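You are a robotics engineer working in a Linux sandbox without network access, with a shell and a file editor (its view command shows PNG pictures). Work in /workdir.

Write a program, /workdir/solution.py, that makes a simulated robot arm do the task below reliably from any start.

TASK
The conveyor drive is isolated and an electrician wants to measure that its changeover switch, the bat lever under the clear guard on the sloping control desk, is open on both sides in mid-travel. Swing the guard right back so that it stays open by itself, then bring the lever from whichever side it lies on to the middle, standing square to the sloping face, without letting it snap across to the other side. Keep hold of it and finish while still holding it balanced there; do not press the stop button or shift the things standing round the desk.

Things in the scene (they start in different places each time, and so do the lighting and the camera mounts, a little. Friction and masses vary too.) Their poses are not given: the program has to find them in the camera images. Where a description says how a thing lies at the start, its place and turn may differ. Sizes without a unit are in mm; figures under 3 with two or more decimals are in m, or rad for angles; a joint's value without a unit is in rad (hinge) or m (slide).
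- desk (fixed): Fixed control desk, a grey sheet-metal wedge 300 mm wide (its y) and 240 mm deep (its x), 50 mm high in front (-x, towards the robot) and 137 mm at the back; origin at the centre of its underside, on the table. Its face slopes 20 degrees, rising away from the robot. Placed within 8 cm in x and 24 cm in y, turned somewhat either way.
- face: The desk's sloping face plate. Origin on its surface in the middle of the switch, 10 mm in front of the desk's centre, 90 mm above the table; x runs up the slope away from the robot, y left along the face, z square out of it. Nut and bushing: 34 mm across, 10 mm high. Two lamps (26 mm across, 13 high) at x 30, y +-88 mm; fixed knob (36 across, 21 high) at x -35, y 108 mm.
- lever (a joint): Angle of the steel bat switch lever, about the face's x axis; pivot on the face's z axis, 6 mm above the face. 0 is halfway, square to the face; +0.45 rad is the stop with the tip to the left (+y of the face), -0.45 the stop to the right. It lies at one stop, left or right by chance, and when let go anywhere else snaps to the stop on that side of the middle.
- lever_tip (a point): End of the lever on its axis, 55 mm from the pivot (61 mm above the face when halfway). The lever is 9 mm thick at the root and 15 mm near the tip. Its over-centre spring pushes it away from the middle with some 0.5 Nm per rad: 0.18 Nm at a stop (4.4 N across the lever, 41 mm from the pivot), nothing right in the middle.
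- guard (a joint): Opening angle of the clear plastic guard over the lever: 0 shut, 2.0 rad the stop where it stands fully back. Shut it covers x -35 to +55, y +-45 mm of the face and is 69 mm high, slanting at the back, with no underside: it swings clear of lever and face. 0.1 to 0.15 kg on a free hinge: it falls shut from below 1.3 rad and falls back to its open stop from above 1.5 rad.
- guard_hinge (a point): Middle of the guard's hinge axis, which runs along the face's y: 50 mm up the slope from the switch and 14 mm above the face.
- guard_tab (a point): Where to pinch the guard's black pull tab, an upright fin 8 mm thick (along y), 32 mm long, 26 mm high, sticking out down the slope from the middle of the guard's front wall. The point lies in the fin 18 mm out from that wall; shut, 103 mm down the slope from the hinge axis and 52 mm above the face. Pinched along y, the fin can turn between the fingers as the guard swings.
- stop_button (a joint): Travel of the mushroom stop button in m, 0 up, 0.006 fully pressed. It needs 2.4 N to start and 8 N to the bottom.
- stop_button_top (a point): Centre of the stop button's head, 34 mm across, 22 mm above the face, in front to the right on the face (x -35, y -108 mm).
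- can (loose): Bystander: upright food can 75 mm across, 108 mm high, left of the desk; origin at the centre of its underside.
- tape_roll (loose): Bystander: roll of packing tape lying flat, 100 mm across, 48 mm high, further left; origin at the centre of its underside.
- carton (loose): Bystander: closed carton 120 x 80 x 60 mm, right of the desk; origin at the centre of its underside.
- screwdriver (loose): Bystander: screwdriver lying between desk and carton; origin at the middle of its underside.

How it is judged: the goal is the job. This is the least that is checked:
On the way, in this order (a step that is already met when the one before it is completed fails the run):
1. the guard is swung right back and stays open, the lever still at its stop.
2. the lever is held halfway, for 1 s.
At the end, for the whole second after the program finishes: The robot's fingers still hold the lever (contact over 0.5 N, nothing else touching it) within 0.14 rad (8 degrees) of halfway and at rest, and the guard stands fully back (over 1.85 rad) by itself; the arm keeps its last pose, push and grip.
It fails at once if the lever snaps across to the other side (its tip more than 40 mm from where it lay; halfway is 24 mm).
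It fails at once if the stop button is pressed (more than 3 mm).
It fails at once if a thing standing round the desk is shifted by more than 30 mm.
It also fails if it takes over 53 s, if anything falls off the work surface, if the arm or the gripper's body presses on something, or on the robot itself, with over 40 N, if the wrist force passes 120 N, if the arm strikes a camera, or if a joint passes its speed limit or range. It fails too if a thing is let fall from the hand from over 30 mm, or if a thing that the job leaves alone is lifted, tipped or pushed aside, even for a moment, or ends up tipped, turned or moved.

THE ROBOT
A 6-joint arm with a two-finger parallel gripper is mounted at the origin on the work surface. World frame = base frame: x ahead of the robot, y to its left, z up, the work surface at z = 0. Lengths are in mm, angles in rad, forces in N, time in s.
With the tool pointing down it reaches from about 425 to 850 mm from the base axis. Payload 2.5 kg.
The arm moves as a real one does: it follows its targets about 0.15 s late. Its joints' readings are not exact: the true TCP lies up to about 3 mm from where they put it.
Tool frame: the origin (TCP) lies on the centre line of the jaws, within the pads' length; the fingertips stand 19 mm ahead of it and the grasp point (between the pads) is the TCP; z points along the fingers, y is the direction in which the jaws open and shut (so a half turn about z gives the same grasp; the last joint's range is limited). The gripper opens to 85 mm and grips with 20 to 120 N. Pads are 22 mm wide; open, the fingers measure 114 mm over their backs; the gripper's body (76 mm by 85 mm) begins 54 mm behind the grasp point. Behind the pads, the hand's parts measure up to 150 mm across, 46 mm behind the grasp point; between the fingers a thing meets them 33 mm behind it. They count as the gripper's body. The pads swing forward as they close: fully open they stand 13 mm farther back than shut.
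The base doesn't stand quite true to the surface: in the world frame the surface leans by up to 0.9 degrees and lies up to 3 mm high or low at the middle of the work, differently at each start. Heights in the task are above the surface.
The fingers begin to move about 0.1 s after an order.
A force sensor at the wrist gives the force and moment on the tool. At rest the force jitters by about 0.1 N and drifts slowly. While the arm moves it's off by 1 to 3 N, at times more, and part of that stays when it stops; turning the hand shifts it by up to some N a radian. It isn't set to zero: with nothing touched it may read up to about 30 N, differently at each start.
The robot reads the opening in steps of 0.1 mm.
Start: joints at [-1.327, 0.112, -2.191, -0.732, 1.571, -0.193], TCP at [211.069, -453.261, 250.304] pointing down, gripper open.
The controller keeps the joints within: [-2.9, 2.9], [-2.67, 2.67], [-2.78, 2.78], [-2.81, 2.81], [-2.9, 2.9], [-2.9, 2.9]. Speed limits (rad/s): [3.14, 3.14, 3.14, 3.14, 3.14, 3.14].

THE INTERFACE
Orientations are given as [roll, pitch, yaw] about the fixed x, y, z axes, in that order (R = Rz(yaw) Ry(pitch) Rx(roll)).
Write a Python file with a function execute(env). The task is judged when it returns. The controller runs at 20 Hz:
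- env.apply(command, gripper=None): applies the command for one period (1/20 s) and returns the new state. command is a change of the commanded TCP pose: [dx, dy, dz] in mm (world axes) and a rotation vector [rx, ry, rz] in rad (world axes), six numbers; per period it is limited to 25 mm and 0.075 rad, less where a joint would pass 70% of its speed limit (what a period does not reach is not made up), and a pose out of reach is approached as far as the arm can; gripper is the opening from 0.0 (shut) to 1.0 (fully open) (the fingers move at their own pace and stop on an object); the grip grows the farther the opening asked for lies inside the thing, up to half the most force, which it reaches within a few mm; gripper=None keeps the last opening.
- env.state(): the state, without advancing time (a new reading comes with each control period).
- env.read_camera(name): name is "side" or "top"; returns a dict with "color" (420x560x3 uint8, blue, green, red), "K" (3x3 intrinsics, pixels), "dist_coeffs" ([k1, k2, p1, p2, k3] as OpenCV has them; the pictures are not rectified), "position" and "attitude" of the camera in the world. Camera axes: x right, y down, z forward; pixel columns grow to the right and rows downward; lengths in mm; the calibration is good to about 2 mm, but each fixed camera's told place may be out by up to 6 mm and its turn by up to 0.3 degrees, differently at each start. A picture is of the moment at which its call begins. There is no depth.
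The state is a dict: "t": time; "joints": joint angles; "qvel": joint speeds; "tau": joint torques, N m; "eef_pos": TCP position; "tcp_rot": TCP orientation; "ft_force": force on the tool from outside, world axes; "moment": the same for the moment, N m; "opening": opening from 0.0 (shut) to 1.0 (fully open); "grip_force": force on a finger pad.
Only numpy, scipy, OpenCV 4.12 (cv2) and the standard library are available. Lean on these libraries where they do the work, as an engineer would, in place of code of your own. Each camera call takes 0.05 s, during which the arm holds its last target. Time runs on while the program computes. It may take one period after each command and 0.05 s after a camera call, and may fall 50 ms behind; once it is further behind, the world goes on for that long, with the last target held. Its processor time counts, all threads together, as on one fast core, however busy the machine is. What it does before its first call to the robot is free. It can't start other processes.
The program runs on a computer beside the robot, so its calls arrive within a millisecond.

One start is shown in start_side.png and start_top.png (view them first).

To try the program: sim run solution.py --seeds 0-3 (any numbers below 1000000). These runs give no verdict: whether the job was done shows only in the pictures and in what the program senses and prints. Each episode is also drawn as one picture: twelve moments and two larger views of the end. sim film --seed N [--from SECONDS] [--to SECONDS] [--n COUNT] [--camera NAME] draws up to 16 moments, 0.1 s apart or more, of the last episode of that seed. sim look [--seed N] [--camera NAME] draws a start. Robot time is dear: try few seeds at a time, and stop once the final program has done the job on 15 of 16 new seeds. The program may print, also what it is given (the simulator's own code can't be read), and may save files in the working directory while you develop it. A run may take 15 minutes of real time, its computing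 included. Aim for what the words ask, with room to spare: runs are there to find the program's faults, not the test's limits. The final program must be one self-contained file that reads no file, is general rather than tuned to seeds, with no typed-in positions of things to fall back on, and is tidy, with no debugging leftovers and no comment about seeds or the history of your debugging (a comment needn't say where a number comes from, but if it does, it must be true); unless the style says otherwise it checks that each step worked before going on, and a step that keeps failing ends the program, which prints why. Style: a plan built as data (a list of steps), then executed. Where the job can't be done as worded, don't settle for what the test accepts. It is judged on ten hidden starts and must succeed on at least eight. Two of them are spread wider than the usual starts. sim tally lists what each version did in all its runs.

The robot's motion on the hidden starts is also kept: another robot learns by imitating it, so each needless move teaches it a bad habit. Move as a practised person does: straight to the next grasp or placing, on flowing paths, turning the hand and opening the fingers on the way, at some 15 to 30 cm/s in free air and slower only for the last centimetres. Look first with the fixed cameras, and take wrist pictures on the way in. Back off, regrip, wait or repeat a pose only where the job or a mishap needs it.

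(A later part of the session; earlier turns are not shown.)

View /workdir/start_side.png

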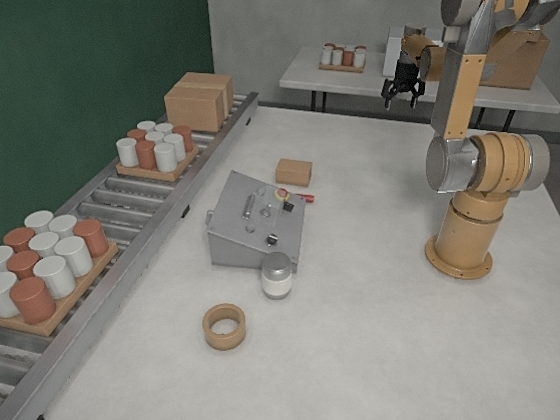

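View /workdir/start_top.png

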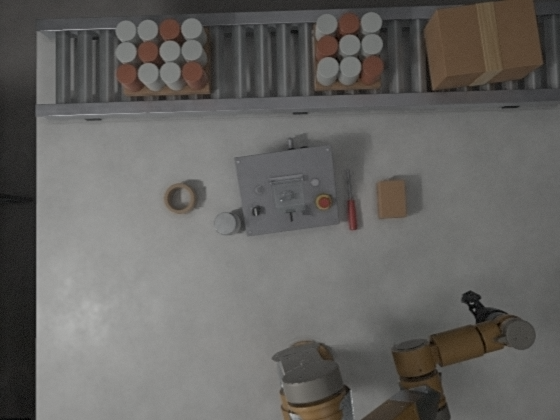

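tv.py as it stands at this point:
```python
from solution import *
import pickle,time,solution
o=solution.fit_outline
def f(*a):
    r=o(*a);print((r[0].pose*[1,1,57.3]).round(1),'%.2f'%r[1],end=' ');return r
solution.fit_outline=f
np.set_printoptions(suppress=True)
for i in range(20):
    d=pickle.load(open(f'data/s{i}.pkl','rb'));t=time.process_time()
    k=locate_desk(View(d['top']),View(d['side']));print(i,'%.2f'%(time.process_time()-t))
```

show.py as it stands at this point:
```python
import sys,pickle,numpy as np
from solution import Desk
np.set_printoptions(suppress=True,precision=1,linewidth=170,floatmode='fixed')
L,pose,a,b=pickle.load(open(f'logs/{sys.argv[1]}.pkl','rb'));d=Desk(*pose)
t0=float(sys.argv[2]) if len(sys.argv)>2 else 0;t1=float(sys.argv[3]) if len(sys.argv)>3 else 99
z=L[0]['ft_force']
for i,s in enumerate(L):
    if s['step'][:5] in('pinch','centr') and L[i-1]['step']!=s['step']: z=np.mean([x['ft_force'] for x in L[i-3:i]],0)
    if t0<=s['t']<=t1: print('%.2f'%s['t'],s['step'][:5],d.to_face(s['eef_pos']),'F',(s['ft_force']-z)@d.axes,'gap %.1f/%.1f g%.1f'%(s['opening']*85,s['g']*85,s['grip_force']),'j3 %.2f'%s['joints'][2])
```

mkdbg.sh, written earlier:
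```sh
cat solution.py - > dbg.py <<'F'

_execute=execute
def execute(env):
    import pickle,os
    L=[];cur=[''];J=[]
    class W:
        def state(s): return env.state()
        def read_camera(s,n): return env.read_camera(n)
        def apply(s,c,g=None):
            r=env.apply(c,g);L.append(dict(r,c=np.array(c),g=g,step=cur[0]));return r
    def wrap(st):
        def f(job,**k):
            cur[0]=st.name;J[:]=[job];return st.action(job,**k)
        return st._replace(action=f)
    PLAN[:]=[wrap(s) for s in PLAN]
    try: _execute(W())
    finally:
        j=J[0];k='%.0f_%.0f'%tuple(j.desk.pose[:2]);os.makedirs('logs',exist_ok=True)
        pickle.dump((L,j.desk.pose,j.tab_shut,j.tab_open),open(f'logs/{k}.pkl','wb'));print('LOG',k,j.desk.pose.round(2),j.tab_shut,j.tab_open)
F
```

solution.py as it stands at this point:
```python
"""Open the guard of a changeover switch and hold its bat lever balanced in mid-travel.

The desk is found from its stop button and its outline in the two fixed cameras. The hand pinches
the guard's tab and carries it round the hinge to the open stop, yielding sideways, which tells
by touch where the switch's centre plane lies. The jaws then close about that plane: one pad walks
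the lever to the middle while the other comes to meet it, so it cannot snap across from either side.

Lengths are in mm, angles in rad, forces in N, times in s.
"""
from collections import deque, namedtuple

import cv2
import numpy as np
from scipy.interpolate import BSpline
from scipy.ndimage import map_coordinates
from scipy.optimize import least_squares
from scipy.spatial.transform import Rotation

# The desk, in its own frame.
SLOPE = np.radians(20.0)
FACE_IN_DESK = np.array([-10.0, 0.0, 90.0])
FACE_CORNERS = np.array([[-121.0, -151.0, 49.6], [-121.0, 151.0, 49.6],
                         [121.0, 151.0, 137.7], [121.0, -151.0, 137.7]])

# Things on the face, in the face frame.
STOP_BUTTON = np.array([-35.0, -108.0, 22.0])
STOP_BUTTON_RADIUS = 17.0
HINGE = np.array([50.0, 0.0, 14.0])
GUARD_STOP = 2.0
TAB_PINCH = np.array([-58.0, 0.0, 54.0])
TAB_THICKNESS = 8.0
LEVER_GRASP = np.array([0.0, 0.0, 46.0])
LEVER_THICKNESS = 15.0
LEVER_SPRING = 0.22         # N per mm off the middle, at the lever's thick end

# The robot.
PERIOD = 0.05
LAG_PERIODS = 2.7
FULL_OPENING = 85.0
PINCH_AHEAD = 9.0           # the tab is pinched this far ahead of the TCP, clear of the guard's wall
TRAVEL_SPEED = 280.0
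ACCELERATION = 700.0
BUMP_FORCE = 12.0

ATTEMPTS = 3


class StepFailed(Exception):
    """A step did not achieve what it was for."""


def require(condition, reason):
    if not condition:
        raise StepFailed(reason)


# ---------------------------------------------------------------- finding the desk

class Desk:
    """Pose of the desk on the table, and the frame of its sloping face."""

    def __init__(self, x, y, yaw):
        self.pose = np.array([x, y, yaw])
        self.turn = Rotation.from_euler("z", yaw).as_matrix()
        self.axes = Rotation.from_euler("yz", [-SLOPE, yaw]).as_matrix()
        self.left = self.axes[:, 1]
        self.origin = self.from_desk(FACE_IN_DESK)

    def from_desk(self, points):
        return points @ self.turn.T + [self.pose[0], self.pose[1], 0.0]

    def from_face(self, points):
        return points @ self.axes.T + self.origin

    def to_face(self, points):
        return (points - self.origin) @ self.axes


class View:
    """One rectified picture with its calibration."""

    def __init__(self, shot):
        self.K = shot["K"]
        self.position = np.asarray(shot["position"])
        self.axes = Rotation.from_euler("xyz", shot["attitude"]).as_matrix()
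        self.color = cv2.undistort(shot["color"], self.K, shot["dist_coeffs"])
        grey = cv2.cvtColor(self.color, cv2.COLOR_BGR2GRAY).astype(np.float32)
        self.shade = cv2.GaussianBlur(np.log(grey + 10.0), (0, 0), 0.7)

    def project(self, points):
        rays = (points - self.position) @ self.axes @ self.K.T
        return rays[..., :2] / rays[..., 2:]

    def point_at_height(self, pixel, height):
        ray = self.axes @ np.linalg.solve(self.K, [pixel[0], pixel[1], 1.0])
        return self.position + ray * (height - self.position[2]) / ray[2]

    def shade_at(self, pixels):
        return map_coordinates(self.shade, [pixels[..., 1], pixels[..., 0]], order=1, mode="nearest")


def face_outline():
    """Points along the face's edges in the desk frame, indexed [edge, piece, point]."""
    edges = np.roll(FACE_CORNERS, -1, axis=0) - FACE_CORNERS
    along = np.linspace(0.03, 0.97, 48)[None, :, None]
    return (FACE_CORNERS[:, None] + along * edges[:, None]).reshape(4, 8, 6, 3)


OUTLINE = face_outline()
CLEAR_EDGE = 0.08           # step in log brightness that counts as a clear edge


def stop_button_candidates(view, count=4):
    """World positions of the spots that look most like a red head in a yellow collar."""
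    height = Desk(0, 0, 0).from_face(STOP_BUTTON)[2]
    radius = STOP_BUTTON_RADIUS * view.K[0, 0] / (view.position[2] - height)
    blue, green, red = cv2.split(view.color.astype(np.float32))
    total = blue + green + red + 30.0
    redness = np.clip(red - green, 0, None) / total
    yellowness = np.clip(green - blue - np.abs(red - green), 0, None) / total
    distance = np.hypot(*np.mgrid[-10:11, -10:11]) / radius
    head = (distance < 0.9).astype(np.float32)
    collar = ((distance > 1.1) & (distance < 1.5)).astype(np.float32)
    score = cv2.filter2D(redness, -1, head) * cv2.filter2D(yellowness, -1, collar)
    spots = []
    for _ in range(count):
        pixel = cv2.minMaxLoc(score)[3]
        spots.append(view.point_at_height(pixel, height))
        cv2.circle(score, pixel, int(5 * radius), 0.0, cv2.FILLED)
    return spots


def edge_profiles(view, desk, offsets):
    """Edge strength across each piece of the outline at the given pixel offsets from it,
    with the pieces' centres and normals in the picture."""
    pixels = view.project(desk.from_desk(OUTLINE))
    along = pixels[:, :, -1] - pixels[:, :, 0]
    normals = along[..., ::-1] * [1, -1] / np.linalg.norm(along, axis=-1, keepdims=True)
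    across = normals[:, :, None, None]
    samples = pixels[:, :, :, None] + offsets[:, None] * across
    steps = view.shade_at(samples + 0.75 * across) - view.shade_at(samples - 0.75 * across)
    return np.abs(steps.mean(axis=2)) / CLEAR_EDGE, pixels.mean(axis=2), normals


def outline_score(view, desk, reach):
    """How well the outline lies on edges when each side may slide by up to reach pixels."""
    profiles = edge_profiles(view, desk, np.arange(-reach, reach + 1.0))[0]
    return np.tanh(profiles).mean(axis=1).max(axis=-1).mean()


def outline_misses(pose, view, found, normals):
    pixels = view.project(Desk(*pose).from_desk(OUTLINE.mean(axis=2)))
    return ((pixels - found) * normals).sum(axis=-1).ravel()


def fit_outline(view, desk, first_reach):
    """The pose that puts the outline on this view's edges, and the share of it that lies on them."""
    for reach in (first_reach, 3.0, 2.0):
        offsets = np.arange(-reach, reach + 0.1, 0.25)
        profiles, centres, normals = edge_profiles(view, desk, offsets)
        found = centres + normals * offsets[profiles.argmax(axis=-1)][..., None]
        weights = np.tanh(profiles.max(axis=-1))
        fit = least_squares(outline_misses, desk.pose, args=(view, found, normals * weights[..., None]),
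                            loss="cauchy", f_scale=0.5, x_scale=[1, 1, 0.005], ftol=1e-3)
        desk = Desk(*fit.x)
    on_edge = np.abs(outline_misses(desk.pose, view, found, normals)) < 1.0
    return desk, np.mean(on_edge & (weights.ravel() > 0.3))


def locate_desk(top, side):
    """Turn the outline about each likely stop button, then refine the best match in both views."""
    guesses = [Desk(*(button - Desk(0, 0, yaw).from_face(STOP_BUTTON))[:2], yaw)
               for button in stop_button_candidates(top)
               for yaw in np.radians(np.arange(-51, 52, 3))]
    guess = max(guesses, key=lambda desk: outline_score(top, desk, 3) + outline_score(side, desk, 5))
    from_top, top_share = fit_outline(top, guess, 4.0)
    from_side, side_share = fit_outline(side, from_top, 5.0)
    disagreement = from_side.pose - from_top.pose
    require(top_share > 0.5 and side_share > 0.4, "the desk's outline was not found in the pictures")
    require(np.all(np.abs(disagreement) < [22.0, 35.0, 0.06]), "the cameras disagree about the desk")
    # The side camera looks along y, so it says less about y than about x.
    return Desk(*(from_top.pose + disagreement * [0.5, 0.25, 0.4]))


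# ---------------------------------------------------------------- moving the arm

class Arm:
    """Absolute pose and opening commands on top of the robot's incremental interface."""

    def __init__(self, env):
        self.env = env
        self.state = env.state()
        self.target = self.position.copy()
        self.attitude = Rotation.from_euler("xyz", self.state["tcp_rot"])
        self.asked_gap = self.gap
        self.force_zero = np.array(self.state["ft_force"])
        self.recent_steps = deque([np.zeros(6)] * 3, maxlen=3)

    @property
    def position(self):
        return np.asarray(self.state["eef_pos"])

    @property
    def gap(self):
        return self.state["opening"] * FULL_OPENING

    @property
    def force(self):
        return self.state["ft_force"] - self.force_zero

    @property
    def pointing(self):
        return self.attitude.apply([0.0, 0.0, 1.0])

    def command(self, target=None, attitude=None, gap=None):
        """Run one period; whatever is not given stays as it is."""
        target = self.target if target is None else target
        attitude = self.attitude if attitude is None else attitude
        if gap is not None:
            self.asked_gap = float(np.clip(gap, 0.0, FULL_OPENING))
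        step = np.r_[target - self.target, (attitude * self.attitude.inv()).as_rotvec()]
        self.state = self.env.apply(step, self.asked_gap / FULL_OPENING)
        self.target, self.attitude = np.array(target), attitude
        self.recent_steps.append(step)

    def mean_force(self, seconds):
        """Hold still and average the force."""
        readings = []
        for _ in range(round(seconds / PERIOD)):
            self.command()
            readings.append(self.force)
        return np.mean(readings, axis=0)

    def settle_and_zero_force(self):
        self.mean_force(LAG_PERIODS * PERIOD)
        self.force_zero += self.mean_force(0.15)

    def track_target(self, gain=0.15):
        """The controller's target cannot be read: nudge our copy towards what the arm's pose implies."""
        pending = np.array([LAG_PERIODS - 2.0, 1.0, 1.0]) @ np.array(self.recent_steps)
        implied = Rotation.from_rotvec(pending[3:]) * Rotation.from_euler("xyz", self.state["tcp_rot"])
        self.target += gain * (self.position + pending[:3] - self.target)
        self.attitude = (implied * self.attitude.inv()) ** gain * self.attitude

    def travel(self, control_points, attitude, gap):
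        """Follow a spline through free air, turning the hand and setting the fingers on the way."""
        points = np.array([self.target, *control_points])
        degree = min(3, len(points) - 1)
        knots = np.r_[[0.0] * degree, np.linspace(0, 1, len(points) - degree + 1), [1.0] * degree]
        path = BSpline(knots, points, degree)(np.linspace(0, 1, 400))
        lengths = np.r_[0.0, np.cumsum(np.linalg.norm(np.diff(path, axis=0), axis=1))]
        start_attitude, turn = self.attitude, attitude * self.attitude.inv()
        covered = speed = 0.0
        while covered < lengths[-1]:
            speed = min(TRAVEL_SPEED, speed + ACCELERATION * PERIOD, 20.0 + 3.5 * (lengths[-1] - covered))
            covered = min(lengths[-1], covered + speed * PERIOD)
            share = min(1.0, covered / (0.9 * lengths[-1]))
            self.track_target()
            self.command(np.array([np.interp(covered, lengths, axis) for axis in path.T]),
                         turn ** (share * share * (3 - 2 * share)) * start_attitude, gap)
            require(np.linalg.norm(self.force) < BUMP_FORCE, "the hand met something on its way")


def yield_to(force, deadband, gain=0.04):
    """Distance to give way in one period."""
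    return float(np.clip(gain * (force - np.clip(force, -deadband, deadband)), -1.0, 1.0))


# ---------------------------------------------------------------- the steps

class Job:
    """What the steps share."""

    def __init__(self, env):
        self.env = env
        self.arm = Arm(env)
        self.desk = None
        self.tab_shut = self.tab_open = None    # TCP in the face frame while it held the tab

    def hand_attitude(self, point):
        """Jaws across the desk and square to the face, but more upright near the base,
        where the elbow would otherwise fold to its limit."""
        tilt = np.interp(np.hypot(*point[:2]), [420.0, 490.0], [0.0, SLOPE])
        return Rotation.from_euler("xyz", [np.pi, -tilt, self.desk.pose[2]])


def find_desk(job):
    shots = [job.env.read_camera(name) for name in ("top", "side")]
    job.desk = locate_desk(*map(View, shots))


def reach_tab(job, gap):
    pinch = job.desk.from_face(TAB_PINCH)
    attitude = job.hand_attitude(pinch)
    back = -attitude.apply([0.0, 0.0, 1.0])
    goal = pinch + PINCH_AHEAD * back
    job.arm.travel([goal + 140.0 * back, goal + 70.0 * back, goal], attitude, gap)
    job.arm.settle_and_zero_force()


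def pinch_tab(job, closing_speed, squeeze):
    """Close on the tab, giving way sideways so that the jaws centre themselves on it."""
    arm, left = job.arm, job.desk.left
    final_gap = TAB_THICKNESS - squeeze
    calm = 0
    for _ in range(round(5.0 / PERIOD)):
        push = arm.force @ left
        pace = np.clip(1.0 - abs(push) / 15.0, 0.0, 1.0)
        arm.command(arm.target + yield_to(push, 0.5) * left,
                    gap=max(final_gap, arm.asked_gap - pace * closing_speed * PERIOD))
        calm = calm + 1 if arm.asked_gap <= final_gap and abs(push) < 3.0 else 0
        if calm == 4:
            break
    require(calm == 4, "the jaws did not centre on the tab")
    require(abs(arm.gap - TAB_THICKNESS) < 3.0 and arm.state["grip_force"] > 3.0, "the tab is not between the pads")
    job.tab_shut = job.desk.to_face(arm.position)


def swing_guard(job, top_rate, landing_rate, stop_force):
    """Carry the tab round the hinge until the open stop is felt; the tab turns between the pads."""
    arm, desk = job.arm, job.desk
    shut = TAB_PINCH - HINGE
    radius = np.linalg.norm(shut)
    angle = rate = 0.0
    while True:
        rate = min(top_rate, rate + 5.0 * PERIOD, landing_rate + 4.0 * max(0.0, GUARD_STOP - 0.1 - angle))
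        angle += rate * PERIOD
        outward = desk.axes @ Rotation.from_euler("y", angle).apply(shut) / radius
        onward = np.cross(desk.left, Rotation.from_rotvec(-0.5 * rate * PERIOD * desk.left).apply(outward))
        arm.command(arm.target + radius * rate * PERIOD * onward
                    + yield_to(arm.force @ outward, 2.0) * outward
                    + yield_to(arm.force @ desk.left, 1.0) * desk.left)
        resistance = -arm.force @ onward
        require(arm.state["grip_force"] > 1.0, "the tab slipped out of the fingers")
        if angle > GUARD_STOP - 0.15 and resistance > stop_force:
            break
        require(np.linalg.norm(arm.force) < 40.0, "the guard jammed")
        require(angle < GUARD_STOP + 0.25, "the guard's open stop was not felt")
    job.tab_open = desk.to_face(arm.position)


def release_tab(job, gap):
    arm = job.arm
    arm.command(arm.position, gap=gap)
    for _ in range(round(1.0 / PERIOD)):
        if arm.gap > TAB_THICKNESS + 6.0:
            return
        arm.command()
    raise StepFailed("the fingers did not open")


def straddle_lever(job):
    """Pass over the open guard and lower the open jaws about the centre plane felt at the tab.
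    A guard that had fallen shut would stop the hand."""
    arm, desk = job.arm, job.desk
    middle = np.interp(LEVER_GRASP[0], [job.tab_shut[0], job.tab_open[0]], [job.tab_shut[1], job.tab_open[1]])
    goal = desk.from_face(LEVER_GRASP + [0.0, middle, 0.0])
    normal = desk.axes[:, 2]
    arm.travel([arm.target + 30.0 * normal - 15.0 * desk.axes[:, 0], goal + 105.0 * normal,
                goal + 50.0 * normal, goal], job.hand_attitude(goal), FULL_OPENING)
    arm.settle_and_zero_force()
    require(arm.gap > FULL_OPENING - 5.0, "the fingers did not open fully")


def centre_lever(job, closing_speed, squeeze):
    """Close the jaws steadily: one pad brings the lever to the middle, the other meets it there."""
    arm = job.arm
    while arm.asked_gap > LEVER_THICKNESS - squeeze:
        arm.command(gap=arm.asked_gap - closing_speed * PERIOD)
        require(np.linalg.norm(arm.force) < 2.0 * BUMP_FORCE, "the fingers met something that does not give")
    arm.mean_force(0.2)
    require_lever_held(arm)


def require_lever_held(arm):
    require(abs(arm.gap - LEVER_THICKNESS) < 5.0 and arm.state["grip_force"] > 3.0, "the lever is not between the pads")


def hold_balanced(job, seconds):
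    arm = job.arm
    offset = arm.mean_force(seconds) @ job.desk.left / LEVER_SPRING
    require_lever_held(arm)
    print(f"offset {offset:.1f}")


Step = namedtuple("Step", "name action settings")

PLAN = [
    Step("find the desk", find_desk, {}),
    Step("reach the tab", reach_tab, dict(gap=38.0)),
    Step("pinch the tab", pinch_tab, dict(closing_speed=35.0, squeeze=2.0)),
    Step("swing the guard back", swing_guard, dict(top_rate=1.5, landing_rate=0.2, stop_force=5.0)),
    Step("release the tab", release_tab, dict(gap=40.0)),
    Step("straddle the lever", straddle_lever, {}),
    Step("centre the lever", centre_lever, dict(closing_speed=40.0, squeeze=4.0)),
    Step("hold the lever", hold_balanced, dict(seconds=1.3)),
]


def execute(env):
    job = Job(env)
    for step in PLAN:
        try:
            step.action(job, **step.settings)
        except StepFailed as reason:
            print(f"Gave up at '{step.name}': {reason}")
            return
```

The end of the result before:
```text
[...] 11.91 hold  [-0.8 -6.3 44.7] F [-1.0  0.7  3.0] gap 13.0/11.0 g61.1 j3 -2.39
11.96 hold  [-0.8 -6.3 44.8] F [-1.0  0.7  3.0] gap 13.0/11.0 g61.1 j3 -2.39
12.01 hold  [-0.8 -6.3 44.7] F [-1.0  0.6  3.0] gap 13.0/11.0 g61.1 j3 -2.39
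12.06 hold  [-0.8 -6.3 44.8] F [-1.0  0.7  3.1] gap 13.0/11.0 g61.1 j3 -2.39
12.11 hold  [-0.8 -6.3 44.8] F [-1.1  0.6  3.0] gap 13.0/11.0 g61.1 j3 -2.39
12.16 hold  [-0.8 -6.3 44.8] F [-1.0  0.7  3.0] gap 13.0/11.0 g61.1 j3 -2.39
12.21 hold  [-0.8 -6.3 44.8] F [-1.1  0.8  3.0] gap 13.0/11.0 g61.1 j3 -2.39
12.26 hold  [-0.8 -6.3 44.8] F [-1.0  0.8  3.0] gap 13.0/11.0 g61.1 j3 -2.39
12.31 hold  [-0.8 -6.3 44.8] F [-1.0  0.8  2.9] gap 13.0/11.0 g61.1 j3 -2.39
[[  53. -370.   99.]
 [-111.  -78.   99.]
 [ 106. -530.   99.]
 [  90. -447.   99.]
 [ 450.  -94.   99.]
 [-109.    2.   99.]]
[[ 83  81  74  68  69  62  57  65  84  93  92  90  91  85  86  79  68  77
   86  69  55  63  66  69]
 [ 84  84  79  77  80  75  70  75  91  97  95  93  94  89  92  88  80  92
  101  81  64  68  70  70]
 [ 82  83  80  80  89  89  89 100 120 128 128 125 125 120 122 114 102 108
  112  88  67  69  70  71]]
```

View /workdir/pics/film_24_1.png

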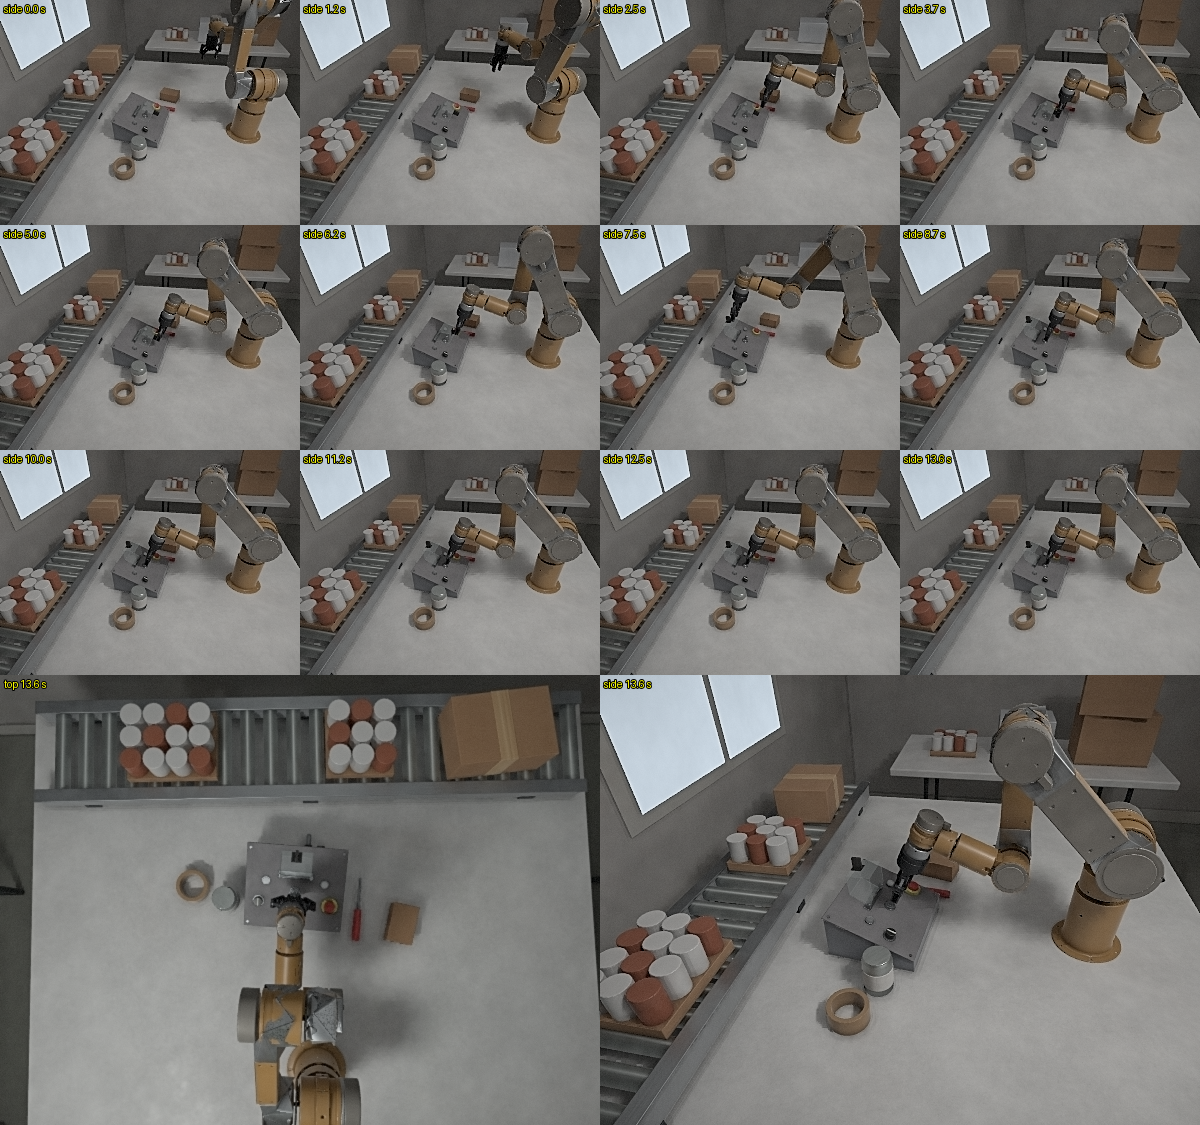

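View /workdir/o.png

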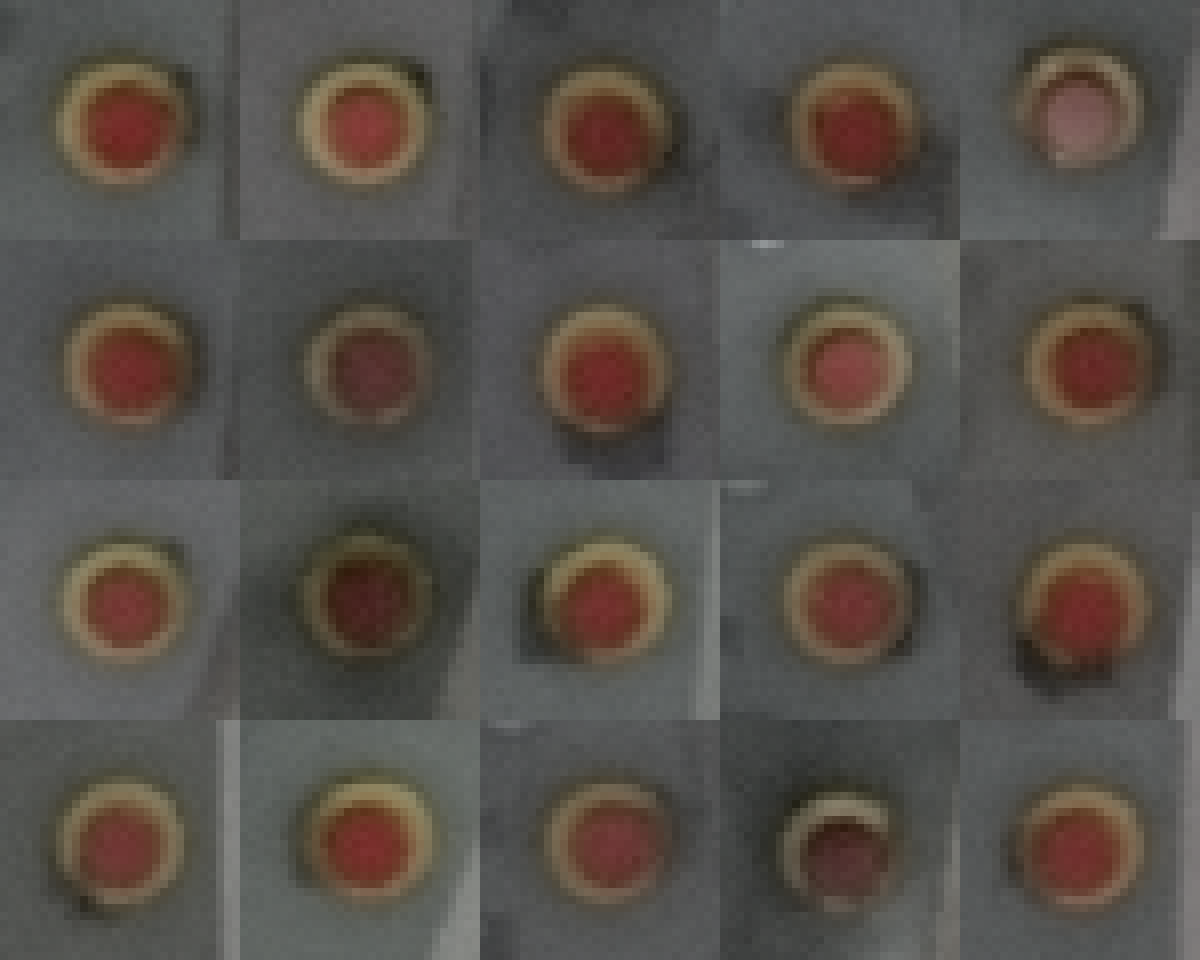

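```bash
cd /workdir; python3 - <<'E'
s=open('solution.py').read()
def rep(a,b,new):
    global s
    i=s.index(a);j=s.index(b,i);s=s[:i]+new+s[j:]
rep('def stop_button_candidates','def edge_profiles','''def stop_button_candidates(view, count=6):
    """World positions of the spots in front of the robot that look most like the stop button:
    a warm-coloured disc (red head, yellow collar) with grey all round it."""
    height = Desk(0, 0, 0).from_face(STOP_BUTTON)[2]
    radius = STOP_COLLAR_RADIUS * view.K[0, 0] / (view.position[2] - height)
    blue, green, red = cv2.split(view.color.astype(np.float32))
    warmth = (red - blue) / (blue + green + red + 30.0)
    distance = np.hypot(*np.mgrid[-14:15, -14:15]) / radius
    disc, surround = distance < 0.9, (distance > 1.15) & (distance < 1.6)
    contrast = cv2.filter2D(warmth, -1, disc / disc.sum() - surround / surround.sum())
    score = np.zeros_like(contrast)
    corners = view.project(np.c_[WORK_AREA, np.full(len(WORK_AREA), height)])
    cv2.fillConvexPoly(score, corners.astype(np.int32), 1.0)
    score *= contrast
    spots = []
    for _ in range(count):
        pixel = cv2.minMaxLoc(score)[3]
        spots.append(view.point_at_height(pixel, height))
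        cv2.circle(score, pixel, int(2.5 * radius), 0.0, cv2.FILLED)
    return spots


''')
s=s.replace('''STOP_BUTTON = np.array([-35.0, -108.0, 22.0])
STOP_BUTTON_RADIUS = 17.0''','''STOP_BUTTON = np.array([-35.0, -108.0, 10.0])
STOP_COLLAR_RADIUS = 26.0''')
s=s.replace('''LEVER_GRASP = np.array([0.0, 0.0, 46.0])
LEVER_THICKNESS = 15.0
''','''LEVER_GRASP = np.array([0.0, 0.0, 49.0])
LEVER_THICKNESS = 15.0
LEVER_TOUCH_GAP = 57.0      # opening at which centred jaws meet the lever at either stop
''')
s=s.replace('''# The robot.
''','''# The robot.
WORK_AREA = np.array([[300.0, -450.0], [800.0, -450.0], [800.0, 450.0], [300.0, 450.0]])
''')
rep('    def settle_and_zero_force','    def track_target','''    def zero_force(self):
        """Draw the force sensor's zero towards its reading; only while nothing is touched."""
        self.force_zero += 0.5 * self.force

''')
s=s.replace('''    @property
    def pointing(self):
        return self.attitude.apply([0.0, 0.0, 1.0])
''','''    @property
    def grip(self):
        return self.state["grip_force"]
''')
s=s.replace('def travel(self, control_points, attitude, gap):','def travel(self, control_points, attitude, gap, track=False):')
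s=s.replace('''            self.track_target()
''','''            if track:
                self.track_target()
''')
rep('    job.arm.travel([goal + 140','def hold_balanced','''    job.arm.travel([goal + 140.0 * back, goal + 70.0 * back, goal], attitude, gap, track=True)


def pinch_tab(job, closing_speed, squeeze):
    """Close lightly on the tab. The opening at which one pad touches it tells how far off centre
    the jaws are, and the hand moves over by that much while they close."""
    arm, left = job.arm, job.desk.left
    shift = None
    for _ in range(round(2.5 / PERIOD)):
        if shift is None and arm.grip < TOUCH_GRIP:
            arm.zero_force()
        elif shift is None:
            side = np.sign(arm.force @ left)
            shift = (arm.position - arm.target) @ left + side * max(0.0, arm.gap - TAB_THICKNESS) / 2
        move = np.clip(shift or 0.0, -2.5, 2.5)
        shift = shift and shift - move
        arm.command(arm.target + move * left,
                    gap=max(TAB_THICKNESS - squeeze, arm.asked_gap - closing_speed * PERIOD))
        if arm.gap < TAB_THICKNESS + 1.0 and arm.grip > HOLD_GRIP:
            break
    arm.command()
    require(abs(arm.gap - TAB_THICKNESS) < 2.0 and arm.grip > HOLD_GRIP, "the tab is not between the pads")


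def swing_guard(job, top_rate, landing_rate, stop_force):
    """Carry the tab round the hinge until the open stop is felt; the tab turns between the pads.
    The hinge keeps the hand in the switch's centre plane, which is noted on the way."""
    arm, desk = job.arm, job.desk
    shut = TAB_PINCH - HINGE
    radius = np.linalg.norm(shut)
    angle = rate = 0.0
    drags, places = [], []
    while True:
        rate = min(top_rate, rate + 5.0 * PERIOD, landing_rate + 5.0 * max(0.0, GUARD_STOP - 0.03 - angle))
        outward = desk.axes @ Rotation.from_euler("y", angle + rate * PERIOD / 2).apply(shut) / radius
        onward = np.cross(desk.left, outward)
        angle += rate * PERIOD
        arm.command(arm.target + radius * rate * PERIOD * onward
                    + yield_to(arm.force @ outward, 2.0) * outward
                    + yield_to(arm.force @ desk.left, 2.0) * desk.left)
        require(arm.grip > TOUCH_GRIP, "the tab slipped out of the fingers")
        require(np.linalg.norm(arm.force) < JAM_FORCE, "the guard jammed")
        require(angle < GUARD_STOP + 0.3, "the guard's open stop was not felt")
        places.append(desk.to_face(arm.position))
        drag = -arm.force @ onward
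        if angle < GUARD_STOP - 0.12:
            drags.append(drag)
        elif drag > np.median(drags[-8:]) + stop_force:
            break
    x, y, _ = np.transpose(places)
    job.middle = np.polyval(np.polyfit(x, y, 1), LEVER_GRASP[0])


def release_tab(job, gap):
    arm = job.arm
    for _ in range(round(1.0 / PERIOD)):
        arm.command(gap=gap)
        if arm.gap > TAB_THICKNESS + 3.0:
            return
    raise StepFailed("the fingers did not open")


def lever_grasp(job, gap):
    """Where the TCP belongs at this opening. The lever's end rises as it straightens and the pads
    swing forward as they close, so the hand starts deep and rises to keep the pad from rubbing."""
    lean = np.clip((gap - LEVER_THICKNESS) / (LEVER_TOUCH_GAP + 2.0 - LEVER_THICKNESS), 0.0, 1.0)
    return job.desk.from_face(LEVER_GRASP + [0.0, job.middle, -4.0 * lean - 10.0 * lean ** 2])


def straddle_lever(job, gap):
    """Pass over the open guard and lower the open jaws either side of the lever.
    A guard that had not stayed open would stop the hand."""
    arm, (up_slope, _, normal) = job.arm, job.desk.axes.T
    goal = lever_grasp(job, gap)
    arm.travel([arm.target + 28.0 * normal - 15.0 * up_slope, goal + 115.0 * normal,
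                goal + 60.0 * normal, goal], job.hand_attitude(goal), gap)
    require(abs(arm.gap - gap) < 3.0 and arm.grip < TOUCH_GRIP, "the jaws are not free round the lever")


def centre_lever(job, closing_speed, squeeze):
    """Close the jaws steadily: one pad brings the lever to the middle, the other meets it there."""
    arm = job.arm
    final_gap = LEVER_THICKNESS - squeeze
    while arm.asked_gap > final_gap:
        if arm.gap > LEVER_TOUCH_GAP and arm.grip < TOUCH_GRIP:
            arm.zero_force()
        gap = max(final_gap, arm.asked_gap - closing_speed * PERIOD)
        arm.command(lever_grasp(job, gap), gap=gap)
        require(np.linalg.norm(arm.force) < JAM_FORCE, "the fingers met something that does not give")
    arm.mean_force(0.25)
    require_lever_held(arm)


def require_lever_held(arm):
    require(abs(arm.gap - LEVER_THICKNESS) < 4.0 and arm.grip > HOLD_GRIP, "the lever is not between the pads")


''')
s=s.replace("self.tab_shut = self.tab_open = None    # TCP in the face frame while it held the tab","self.middle = 0.0       # y of the switch's centre plane in the face frame, as felt")
s=s.replace("BUMP_FORCE = 12.0\n","BUMP_FORCE = 12.0\nJAM_FORCE = 35.0\nTOUCH_GRIP = 0.3            # pad force that counts as touching\nHOLD_GRIP = 8.0             # pad force that counts as holding\n")
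s=s.replace("closing_speed=35.0, squeeze=2.0","closing_speed=45.0, squeeze=0.8").replace("stop_force=5.0","stop_force=4.0").replace("straddle_lever, {}","straddle_lever, dict(gap=76.0)").replace("closing_speed=40.0, squeeze=4.0","closing_speed=40.0, squeeze=1.5")
open('solution.py','w').write(s)
E
sed -i 's/j.tab_shut,j.tab_open/j.middle,0/g' mkdbg.sh; python3 tv.py; sh mkdbg.sh; sim run dbg.py --seeds 3 | tee r.log;  python3 show.py $(awk '/LOG/{print $2}' r.log) 2.6 | head -150
```

```text
[514.3 -58.    0.6] 0.91 [507.  -53.2   0.7] 1.00 0 0.11
[554.2  64.9  -5.8] 0.75 [557.5  59.6  -5.1] 0.88 1 0.10
[518.7  -2.9 -27.1] 0.78 [518.4   7.2 -27.1] 0.72 2 0.10
[500.2  -2.4 -11.4] 0.81 [499.2   5.1 -11.5] 0.94 3 0.10
[507.4   8.6  -8.2] 0.66 [511.4  12.   -6.6] 0.88 4 0.10
[522.5 148.4  -7.6] 0.84 [522.5 146.2  -7.8] 0.66 5 0.10
[540.4  24.4   4.9] 0.91 [543.1  27.2   4.5] 0.88 6 0.10
[544.1 194.2   6.9] 0.88 [547.  195.9   6.4] 0.84 7 0.10
[502.8  88.7  13.4] 0.84 [500.7  84.7  13.5] 0.78 8 0.10
[572.6  19.7   2.7] 0.75 [564.5  38.3   3.7] 0.91 9 0.10
[521.3 -44.3 -17.2] 0.97 [521.1 -36.7 -16.6] 0.91 10 0.10
[498.6 -35.  -15.6] 0.75 [496.6 -24.6 -15.7] 0.59 11 0.10
[616.5  10.4  -3.2] 0.78 [617.8   6.4  -3. ] 0.56 12 0.10
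[589.5 154.3  19.7] 0.69 [580.  153.4  20.5] 0.84 13 0.11
[544.4  14.8  -5. ] 0.84 [548.3  10.7  -4.9] 0.81 14 0.11
[629.4  64.6   3.1] 0.75 [625.1  64.2   2.7] 0.75 15 0.11
[ 518.5 -111.7  -19.9] 0.66 [ 527.2 -117.4  -19.9] 0.91 16 0.11
[545.9  29.5  20.1] 0.75 [554.6  17.9  20.8] 0.88 17 0.11
[503.   67.4  -7. ] 0.84 [498.2  73.4  -6.3] 0.62 18 0.11
[588.5 100.   -1.1] 0.69 [583.8  92.8   0. ] 0.62 19 0.11
seed 3: ran (11.87 s, 0.07 s of it while the program computed)
  peaks (forces smoothed over 0.04 s; joint_speed as a share of its limit): {'wrist_N': 39.24, 'joint_speed': 0.69}
  printed:
    offset 4.2
    LOG 500_-1 [ 4.9966e+02 -5.6000e-01 -2.0000e-01] 4.901279814909391 0
seed 3 drawn, picture: /workdir/pics/film_25_3.png
1 run
2.62 reach [-49.9   1.3  75.7] F [-0.2  0.5 -1.2] gap 38.0/38.0 g0.0 j3 -2.58
2.67 reach [-51.0   1.4  72.2] F [-0.8  0.6 -0.8] gap 38.0/38.0 g0.0 j3 -2.59
2.73 reach [-51.9   1.4  69.4] F [-0.3  0.4 -0.1] gap 38.0/38.0 g0.0 j3 -2.59
2.77 reach [-52.7   1.4  67.1] F [-0.3  0.0  0.2] gap 38.0/38.0 g0.0 j3 -2.59
2.83 reach [-53.3   1.4  65.3] F [-0.5  0.4  0.3] gap 38.0/38.0 g0.0 j3 -2.59
2.88 pinch [-53.9   1.3  63.8] F [-0.1 -0.4 -0.2] gap 38.0/35.8 g0.0 j3 -2.59
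2.92 pinch [-54.6   1.2  62.6] F [-0.4 -0.1 -0.2] gap 38.0/33.5 g0.0 j3 -2.60
2.98 pinch [-54.9   1.0  61.9] F [-0.3 -0.2 -0.2] gap 35.9/31.3 g0.0 j3 -2.60
3.02 pinch [-55.0   0.9  61.7] F [-0.2 -0.2  0.2] gap 33.6/29.0 g0.0 j3 -2.60
3.08 pinch [-54.9   0.7  61.6] F [-0.3 -0.3  0.3] gap 31.4/26.8 g0.0 j3 -2.60
3.12 pinch [-54.9   0.6  61.6] F [-0.3  0.1  0.2] gap 29.0/24.5 g0.0 j3 -2.60
3.17 pinch [-54.9   0.5  61.5] F [-0.3  0.1  0.2] gap 26.8/22.2 g0.0 j3 -2.60
3.23 pinch [-55.0   0.4  61.5] F [-0.1 -0.2  0.2] gap 24.6/20.0 g0.0 j3 -2.60
3.27 pinch [-55.0   0.4  61.4] F [-0.2  0.0  0.0] gap 22.3/17.8 g0.0 j3 -2.60
3.33 pinch [-55.1   0.3  61.3] F [-0.1 -0.1  0.1] gap 20.1/15.5 g0.0 j3 -2.60
3.38 pinch [-55.1   0.3  61.3] F [-0.1  0.4  0.3] gap 17.9/13.2 g0.1 j3 -2.60
3.42 pinch [-55.1   1.2  61.3] F [0.2 4.4 0.0] gap 15.6/11.0 g1.8 j3 -2.60
3.48 pinch [-55.1   2.2  61.3] F [0.5 8.1 0.8] gap 13.4/8.8 g3.7 j3 -2.60
3.52 pinch [-55.1   3.2  61.3] F [ 1.3 10.4 -0.5] gap 11.2/7.2 g5.1 j3 -2.60
3.58 pinch [-55.1   4.3  61.4] F [ 2.5  9.9 -1.9] gap 8.9/7.2 g4.7 j3 -2.60
3.62 pinch [-55.1   5.0  61.5] F [ 1.7  5.9 -1.7] gap 7.6/7.2 g18.0 j3 -2.60
3.67 pinch [-55.1   5.0  61.4] F [ 1.1  3.5 -1.4] gap 7.6/7.2 g18.5 j3 -2.60
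3.73 swing [-55.1   5.1  61.4] F [ 0.9  2.5 -1.2] gap 7.6/7.2 g18.8 j3 -2.60
3.77 swing [-55.1   5.1  61.4] F [ 2.1  2.4 -0.4] gap 7.6/7.2 g19.2 j3 -2.59
3.83 swing [-55.0   5.1  61.7] F [ 4.2  2.8 -3.4] gap 7.6/7.2 g19.2 j3 -2.59
3.88 swing [-54.4   5.1  63.2] F [ 5.6  3.0 -6.6] gap 7.6/7.2 g18.8 j3 -2.59
3.92 swing [-53.3   5.0  66.0] F [ 6.3  3.3 -6.5] gap 7.6/7.2 g18.7 j3 -2.59
3.98 swing [-51.5   5.0  70.0] F [ 5.4  1.9 -6.1] gap 7.6/7.2 g18.6 j3 -2.58
4.03 swing [-48.9   5.0  75.1] F [ 4.4  1.8 -6.7] gap 7.6/7.2 g18.5 j3 -2.58
4.08 swing [-45.5   4.9  81.0] F [ 1.5  1.4 -5.4] gap 7.6/7.2 g18.5 j3 -2.57
4.12 swing [-41.2   4.9  87.2] F [ 0.2  1.5 -4.3] gap 7.6/7.2 g18.6 j3 -2.55
4.17 swing [-36.2   4.9  93.5] F [-1.4  1.3 -3.4] gap 7.6/7.2 g18.8 j3 -2.54
4.22 swing [-30.7   4.9  99.5] F [-1.8  0.7 -2.4] gap 7.6/7.2 g19.0 j3 -2.52
4.28 swing [-24.6   4.8 105.2] F [-2.7  0.3 -1.1] gap 7.6/7.2 g19.3 j3 -2.50
4.33 swing [-18.0   4.8 110.4] F [-3.8 -0.7 -1.2] gap 7.6/7.2 g19.6 j3 -2.47
4.38 swing [-11.1   4.8 115.2] F [-4.3 -1.2  0.5] gap 7.6/7.2 g19.9 j3 -2.45
4.42 swing [ -3.8   4.8 119.4] F [-4.8 -1.1  1.7] gap 7.6/7.2 g20.2 j3 -2.42
4.47 swing [  3.9   4.8 123.2] F [-5.1 -1.2  3.2] gap 7.6/7.2 g20.6 j3 -2.40
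4.53 swing [ 12.0   4.8 126.4] F [-5.4 -1.5  3.4] gap 7.6/7.2 g21.0 j3 -2.37
4.58 swing [ 20.2   4.7 129.0] F [-3.2 -1.7 -1.2] gap 7.6/7.2 g20.6 j3 -2.34
4.62 swing [ 28.5   4.7 131.1] F [-3.5 -1.9 -3.3] gap 7.6/7.2 g20.3 j3 -2.31
4.67 swing [ 37.0   4.7 132.6] F [-2.9 -1.7 -2.1] gap 7.6/7.2 g20.6 j3 -2.28
4.72 swing [ 45.7   4.7 133.4] F [-3.6 -1.3 -1.0] gap 7.6/7.2 g20.8 j3 -2.25
4.78 swing [ 54.5   4.7 133.5] F [-4.0 -2.2  0.4] gap 7.6/7.2 g21.0 j3 -2.22
4.83 swing [ 63.2   4.8 132.9] F [-3.7 -1.2  0.8] gap 7.6/7.2 g21.1 j3 -2.19
4.88 swing [ 71.9   4.8 131.7] F [-3.2 -0.6  1.3] gap 7.6/7.2 g21.2 j3 -2.16
4.92 swing [ 80.4   4.8 129.9] F [-2.7 -1.6  1.0] gap 7.6/7.2 g21.2 j3 -2.13
4.97 swing [ 88.8   4.8 127.4] F [-3.1 -1.5  2.6] gap 7.6/7.2 g21.2 j3 -2.11
5.03 swing [ 96.9   4.8 124.3] F [-1.4 -1.4  2.0] gap 7.6/7.2 g21.1 j3 -2.08
5.08 swing [104.6   4.9 120.7] F [-0.1 -1.8  2.8] gap 7.6/7.2 g21.1 j3 -2.05
5.12 swing [111.4   4.9 116.9] F [-0.1 -1.2  3.0] gap 7.6/7.2 g21.0 j3 -2.03
5.17 swing [116.9   4.9 113.4] F [ 0.1 -1.2  3.6] gap 7.6/7.2 g21.0 j3 -2.01
5.22 swing [121.1   4.9 110.4] F [ 0.4 -1.9  3.8] gap 7.6/7.2 g21.0 j3 -2.00
5.28 swing [124.3   5.0 108.0] F [-0.1 -0.5  2.6] gap 7.6/7.2 g20.9 j3 -1.98
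5.33 swing [126.6   5.0 106.1] F [-0.5 -1.0  2.4] gap 7.6/7.2 g20.7 j3 -1.97
5.38 swing [128.4   5.0 104.6] F [-1.2 -0.8  1.6] gap 7.6/7.2 g20.5 j3 -1.97
5.42 swing [129.7   5.0 103.4] F [-2.3 -1.0  1.1] gap 7.6/7.2 g20.3 j3 -1.96
5.47 swing [130.8   5.0 102.5] F [-3.1 -1.2 -0.0] gap 7.6/7.2 g20.2 j3 -1.96
5.53 swing [131.8   5.0 101.6] F [-3.6 -1.4 -0.5] gap 7.6/7.2 g20.0 j3 -1.96
5.58 swing [132.7   5.0 100.8] F [-3.7 -1.6 -0.8] gap 7.6/7.2 g19.9 j3 -1.95
5.62 swing [133.6   5.1  99.9] F [-4.1 -1.7 -1.1] gap 7.6/7.2 g19.8 j3 -1.95
5.67 swing [134.4   5.1  99.1] F [-4.3 -1.8 -1.1] gap 7.6/7.2 g19.7 j3 -1.95
5.72 swing [135.3   5.1  98.3] F [-4.9 -1.9 -1.1] gap 7.6/7.2 g19.6 j3 -1.94
5.78 swing [136.2   5.1  97.4] F [-5.0 -2.2 -2.3] gap 7.6/7.2 g19.5 j3 -1.94
5.83 swing [136.6   5.1  96.9] F [-19.5  -3.4  17.7] gap 7.6/7.2 g21.3 j3 -1.94
5.88 relea [136.9   5.2  96.5] F [-28.7  -4.4  33.2] gap 7.6/40.0 g23.1 j3 -1.94
5.92 relea [137.5   5.2  96.0] F [-27.6  -4.1  31.6] gap 7.6/40.0 g22.7 j3 -1.93
5.97 relea [140.7   5.6  95.9] F [ 2.1  0.9 -0.5] gap 13.5/40.0 g0.0 j3 -1.93
6.03 strad [142.2   5.2  96.5] F [-0.4 -0.6  0.7] gap 20.9/76.0 g0.0 j3 -1.93
6.08 strad [142.2   5.6  96.4] F [-0.3  0.1  0.4] gap 28.2/76.0 g0.0 j3 -1.93
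6.12 strad [141.5   5.3  96.3] F [ 0.6 -0.3 -1.0] gap 35.7/76.0 g0.0 j3 -1.93
6.17 strad [139.9   5.2  97.9] F [ 0.1 -1.1 -0.5] gap 43.2/76.0 g0.0 j3 -1.93
6.22 strad [137.0   5.4 101.0] F [-0.1  0.2 -0.3] gap 50.6/76.0 g0.0 j3 -1.94
6.28 strad [132.5   5.1 104.9] F [ 0.1  0.4 -0.6] gap 57.9/76.0 g0.0 j3 -1.96
6.33 strad [126.8   5.1 109.6] F [-0.1  0.1 -0.3] gap 65.2/76.0 g0.0 j3 -1.99
6.38 strad [119.8   4.9 114.8] F [ 0.3  0.6 -0.7] gap 72.1/76.0 g0.0 j3 -2.03
6.42 strad [110.8   4.7 119.9] F [ 1.4 -0.1 -0.8] gap 75.8/76.0 g0.0 j3 -2.07
6.47 strad [ 99.7   4.8 124.2] F [ 1.0 -0.7  0.6] gap 75.9/76.0 g0.0 j3 -2.13
6.53 strad [ 87.2   4.9 127.5] F [-1.3 -0.5  0.2] gap 75.9/76.0 g0.0 j3 -2.20
6.58 strad [ 74.0   5.0 129.7] F [-0.1  0.1  1.5] gap 75.9/76.0 g0.0 j3 -2.27
6.62 strad [ 60.6   5.1 130.6] F [0.3 1.4 1.6] gap 75.9/76.0 g0.0 j3 -2.34
6.67 strad [ 47.6   5.2 130.0] F [-1.4  1.4  0.5] gap 75.9/76.0 g0.0 j3 -2.41
6.72 strad [ 36.6   5.4 127.9] F [-1.0  1.1  1.0] gap 75.9/76.0 g0.0 j3 -2.47
6.78 strad [ 28.1   5.4 123.0] F [-0.8  1.2  1.1] gap 75.9/76.0 g0.0 j3 -2.51
6.83 strad [ 22.2   5.4 115.5] F [-1.8  0.0  0.8] gap 75.9/76.0 g0.0 j3 -2.55
6.88 strad [ 18.3   5.1 105.7] F [-1.6 -0.2  0.2] gap 75.9/76.0 g0.0 j3 -2.57
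6.92 strad [15.2  5.0 94.9] F [-0.3  0.1 -0.1] gap 75.9/76.0 g0.0 j3 -2.57
6.97 strad [13.0  4.9 84.8] F [-0.4  0.7 -0.8] gap 75.9/76.0 g0.0 j3 -2.57
7.03 strad [11.2  4.9 76.1] F [ 0.3 -0.9 -1.3] gap 75.9/76.0 g0.0 j3 -2.57
7.08 strad [10.3  5.0 68.9] F [-0.1 -0.2 -0.5] gap 75.9/76.0 g0.0 j3 -2.57
7.12 strad [10.3  5.0 63.3] F [-0.1  0.1 -1.5] gap 75.9/76.0 g0.0 j3 -2.56
7.17 strad [10.4  5.1 58.7] F [-0.9 -0.3 -0.4] gap 75.9/76.0 g0.0 j3 -2.56
7.22 strad [10.6  5.1 54.9] F [ 0.1  0.1 -0.6] gap 75.9/76.0 g0.0 j3 -2.55
7.28 strad [10.7  5.2 51.7] F [-0.5 -0.1 -0.4] gap 75.9/76.0 g0.0 j3 -2.54
7.33 strad [10.7  5.2 49.0] F [-0.1 -0.5  0.1] gap 75.9/76.0 g0.0 j3 -2.54
7.38 strad [10.4  5.1 46.7] F [-0.3 -0.1  0.1] gap 75.9/76.0 g0.0 j3 -2.54
7.42 strad [10.0  5.1 44.8] F [-0.4  0.3 -0.1] gap 75.9/76.0 g0.0 j3 -2.54
7.47 centr [ 9.5  5.0 43.1] F [ 0.3  0.3 -0.2] gap 75.9/74.0 g0.0 j3 -2.53
7.53 centr [ 9.1  5.0 42.0] F [ 0.2 -0.0 -0.6] gap 75.9/72.0 g0.0 j3 -2.53
7.58 centr [ 8.9  5.0 41.5] F [-0.0  0.0 -0.2] gap 74.1/70.0 g0.0 j3 -2.53
7.62 centr [ 8.7  5.0 41.3] F [ 0.1  0.0 -0.1] gap 72.1/68.0 g0.0 j3 -2.53
7.67 centr [ 8.7  5.0 41.2] F [ 0.1 -0.0  0.1] gap 70.0/66.0 g0.0 j3 -2.53
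7.72 centr [ 8.7  5.0 41.2] F [ 0.1 -0.1  0.1] gap 68.1/64.0 g0.0 j3 -2.53
7.78 centr [ 8.6  5.0 41.1] F [ 0.1 -0.3 -0.0] gap 66.1/62.0 g0.0 j3 -2.53
7.83 centr [ 8.5  4.9 41.0] F [ 0.1 -0.1  0.1] gap 64.1/60.0 g0.0 j3 -2.53
7.88 centr [ 8.5  4.9 41.0] F [ 0.2 -0.1  0.2] gap 62.1/58.0 g0.0 j3 -2.53
7.92 centr [ 8.5  4.9 41.0] F [ 0.0 -0.1  0.1] gap 60.0/56.0 g0.0 j3 -2.53
7.97 centr [ 8.5  4.9 41.0] F [ 0.2  0.1 -0.2] gap 58.1/54.0 g0.0 j3 -2.53
8.03 centr [ 8.3  4.9 41.5] F [-0.1 -0.4  0.0] gap 56.1/52.0 g0.2 j3 -2.53
8.07 centr [ 8.2  4.2 42.2] F [ 1.2 -2.7 -2.3] gap 54.1/50.0 g1.3 j3 -2.54
8.12 centr [ 8.2  4.2 43.2] F [ 1.3 -2.9 -1.9] gap 52.2/48.0 g1.3 j3 -2.54
8.18 centr [ 8.2  4.3 44.3] F [ 1.1 -2.7 -2.4] gap 50.1/46.0 g1.2 j3 -2.54
8.22 centr [ 8.2  4.3 45.3] F [ 0.9 -2.5 -2.2] gap 48.1/44.0 g1.2 j3 -2.54
8.28 centr [ 8.2  4.5 46.3] F [ 0.8 -2.3 -1.8] gap 46.1/42.0 g1.2 j3 -2.54
8.32 centr [ 8.2  4.6 47.2] F [ 1.3 -2.7 -1.8] gap 44.1/40.0 g1.2 j3 -2.54
8.38 centr [ 8.2  4.7 48.0] F [ 1.3 -2.9 -1.4] gap 42.0/38.0 g1.2 j3 -2.54
8.43 centr [ 8.2  4.8 48.8] F [ 1.3 -3.0 -1.2] gap 40.1/36.0 g1.2 j3 -2.55
8.47 centr [ 8.2  4.9 49.5] F [ 1.3 -2.6 -0.6] gap 38.1/34.0 g1.2 j3 -2.55
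8.53 centr [ 8.2  4.9 50.2] F [ 1.3 -2.5 -0.6] gap 36.1/32.0 g1.2 j3 -2.55
8.57 centr [ 8.2  5.0 50.9] F [ 1.4 -2.4 -0.1] gap 34.2/30.0 g1.1 j3 -2.55
8.62 centr [ 8.2  5.1 51.4] F [ 1.2 -2.1  0.2] gap 32.1/28.0 g1.1 j3 -2.55
8.68 centr [ 8.1  5.2 52.0] F [ 1.3 -2.0  0.5] gap 30.1/26.0 g1.0 j3 -2.55
8.72 centr [ 8.1  5.3 52.4] F [ 1.4 -1.8  0.3] gap 28.1/24.0 g0.9 j3 -2.55
8.78 centr [ 7.9  5.4 52.8] F [ 0.9 -1.2  0.1] gap 26.1/22.0 g0.6 j3 -2.55
8.82 centr [ 7.8  5.5 53.1] F [ 0.4 -0.9 -0.3] gap 24.0/20.0 g0.5 j3 -2.55
8.88 centr [ 7.6  5.6 53.4] F [ 0.4 -0.9 -0.4] gap 22.1/18.0 g0.3 j3 -2.55
8.93 centr [ 7.6  5.6 53.7] F [ 0.4 -0.6 -0.4] gap 20.1/16.0 g0.2 j3 -2.55
8.97 centr [ 7.5  5.7 54.0] F [ 0.4 -0.3 -0.4] gap 18.1/14.0 g0.1 j3 -2.55
9.03 centr [ 7.5  5.7 54.2] F [ 0.1  0.0 -0.3] gap 16.0/13.5 g0.0 j3 -2.56
9.07 centr [ 7.5  5.7 54.3] F [ 0.4  0.1 -1.7] gap 14.2/13.5 g10.2 j3 -2.56
9.12 centr [ 7.5  5.7 54.4] F [ 0.5 -0.1 -2.3] gap 13.9/13.5 g18.1 j3 -2.56
9.18 centr [ 7.5  5.7 54.4] F [ 0.5  0.0 -2.5] gap 13.9/13.5 g18.1 j3 -2.56
9.22 centr [ 7.5  5.7 54.4] F [ 0.5  0.1 -2.9] gap 13.9/13.5 g18.1 j3 -2.56
9.28 centr [ 7.5  5.6 54.4] F [ 0.4  0.1 -3.1] gap 13.9/13.5 g18.1 j3 -2.56
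9.32 hold  [ 7.5  5.6 54.4] F [ 0.5  0.2 -3.3] gap 13.9/13.5 g18.1 j3 -2.56
9.38 hold  [ 7.5  5.6 54.4] F [ 0.5  0.4 -3.6] gap 13.9/13.5 g18.1 j3 -2.56
9.43 hold  [ 7.5  5.6 54.4] F [ 0.5  0.5 -3.8] gap 13.9/13.5 g18.1 j3 -2.56
9.47 hold  [ 7.5  5.5 54.4] F [ 0.6  0.4 -4.1] gap 13.9/13.5 g18.1 j3 -2.56
9.53 hold  [ 7.5  5.5 54.4] F [ 0.6  0.5 -4.3] gap 13.9/13.5 g18.0 j3 -2.56
9.57 hold  [ 7.5  5.5 54.4] F [ 0.7  0.7 -4.5] gap 13.9/13.5 g18.0 j3 -2.56
9.62 hold  [ 7.5  5.5 54.4] F [ 0.7  0.8 -4.8] gap 13.9/13.5 g18.0 j3 -2.56
9.68 hold  [ 7.5  5.5 54.4] F [ 0.7  0.6 -5.0] gap 13.9/13.5 g18.0 j3 -2.56
9.72 hold  [ 7.5  5.5 54.4] F [ 0.6  0.8 -5.0] gap 13.9/13.5 g18.0 j3 -2.56
9.78 hold  [ 7.5  5.4 54.4] F [ 0.7  0.8 -5.2] gap 13.9/13.5 g18.0 j3 -2.56
9.82 hold  [ 7.5  5.4 54.4] F [ 0.6  0.9 -5.4] gap 13.9/13.5 g18.0 j3 -2.56
9.88 hold  [ 7.5  5.4 54.4] F [ 0.6  0.8 -5.5] gap 13.9/13.5 g18.0 j3 -2.56
9.93 hold  [ 7.5  5.4 54.4] F [ 0.7  0.9 -5.6] gap 13.9/13.5 g18.0 j3 -2.56
9.97 hold  [ 7.5  5.4 54.4] F [ 0.6  1.0 -5.7] gap 13.9/13.5 g18.0 j3 -2.56
10.03 hold  [ 7.5  5.4 54.4] F [ 0.7  0.9 -5.8] gap 13.9/13.5 g18.0 j3 -2.56
10.07 hold  [ 7.5  5.4 54.4] F [ 0.8  1.1 -5.9] gap 13.9/13.5 g18.0 j3 -2.56
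```

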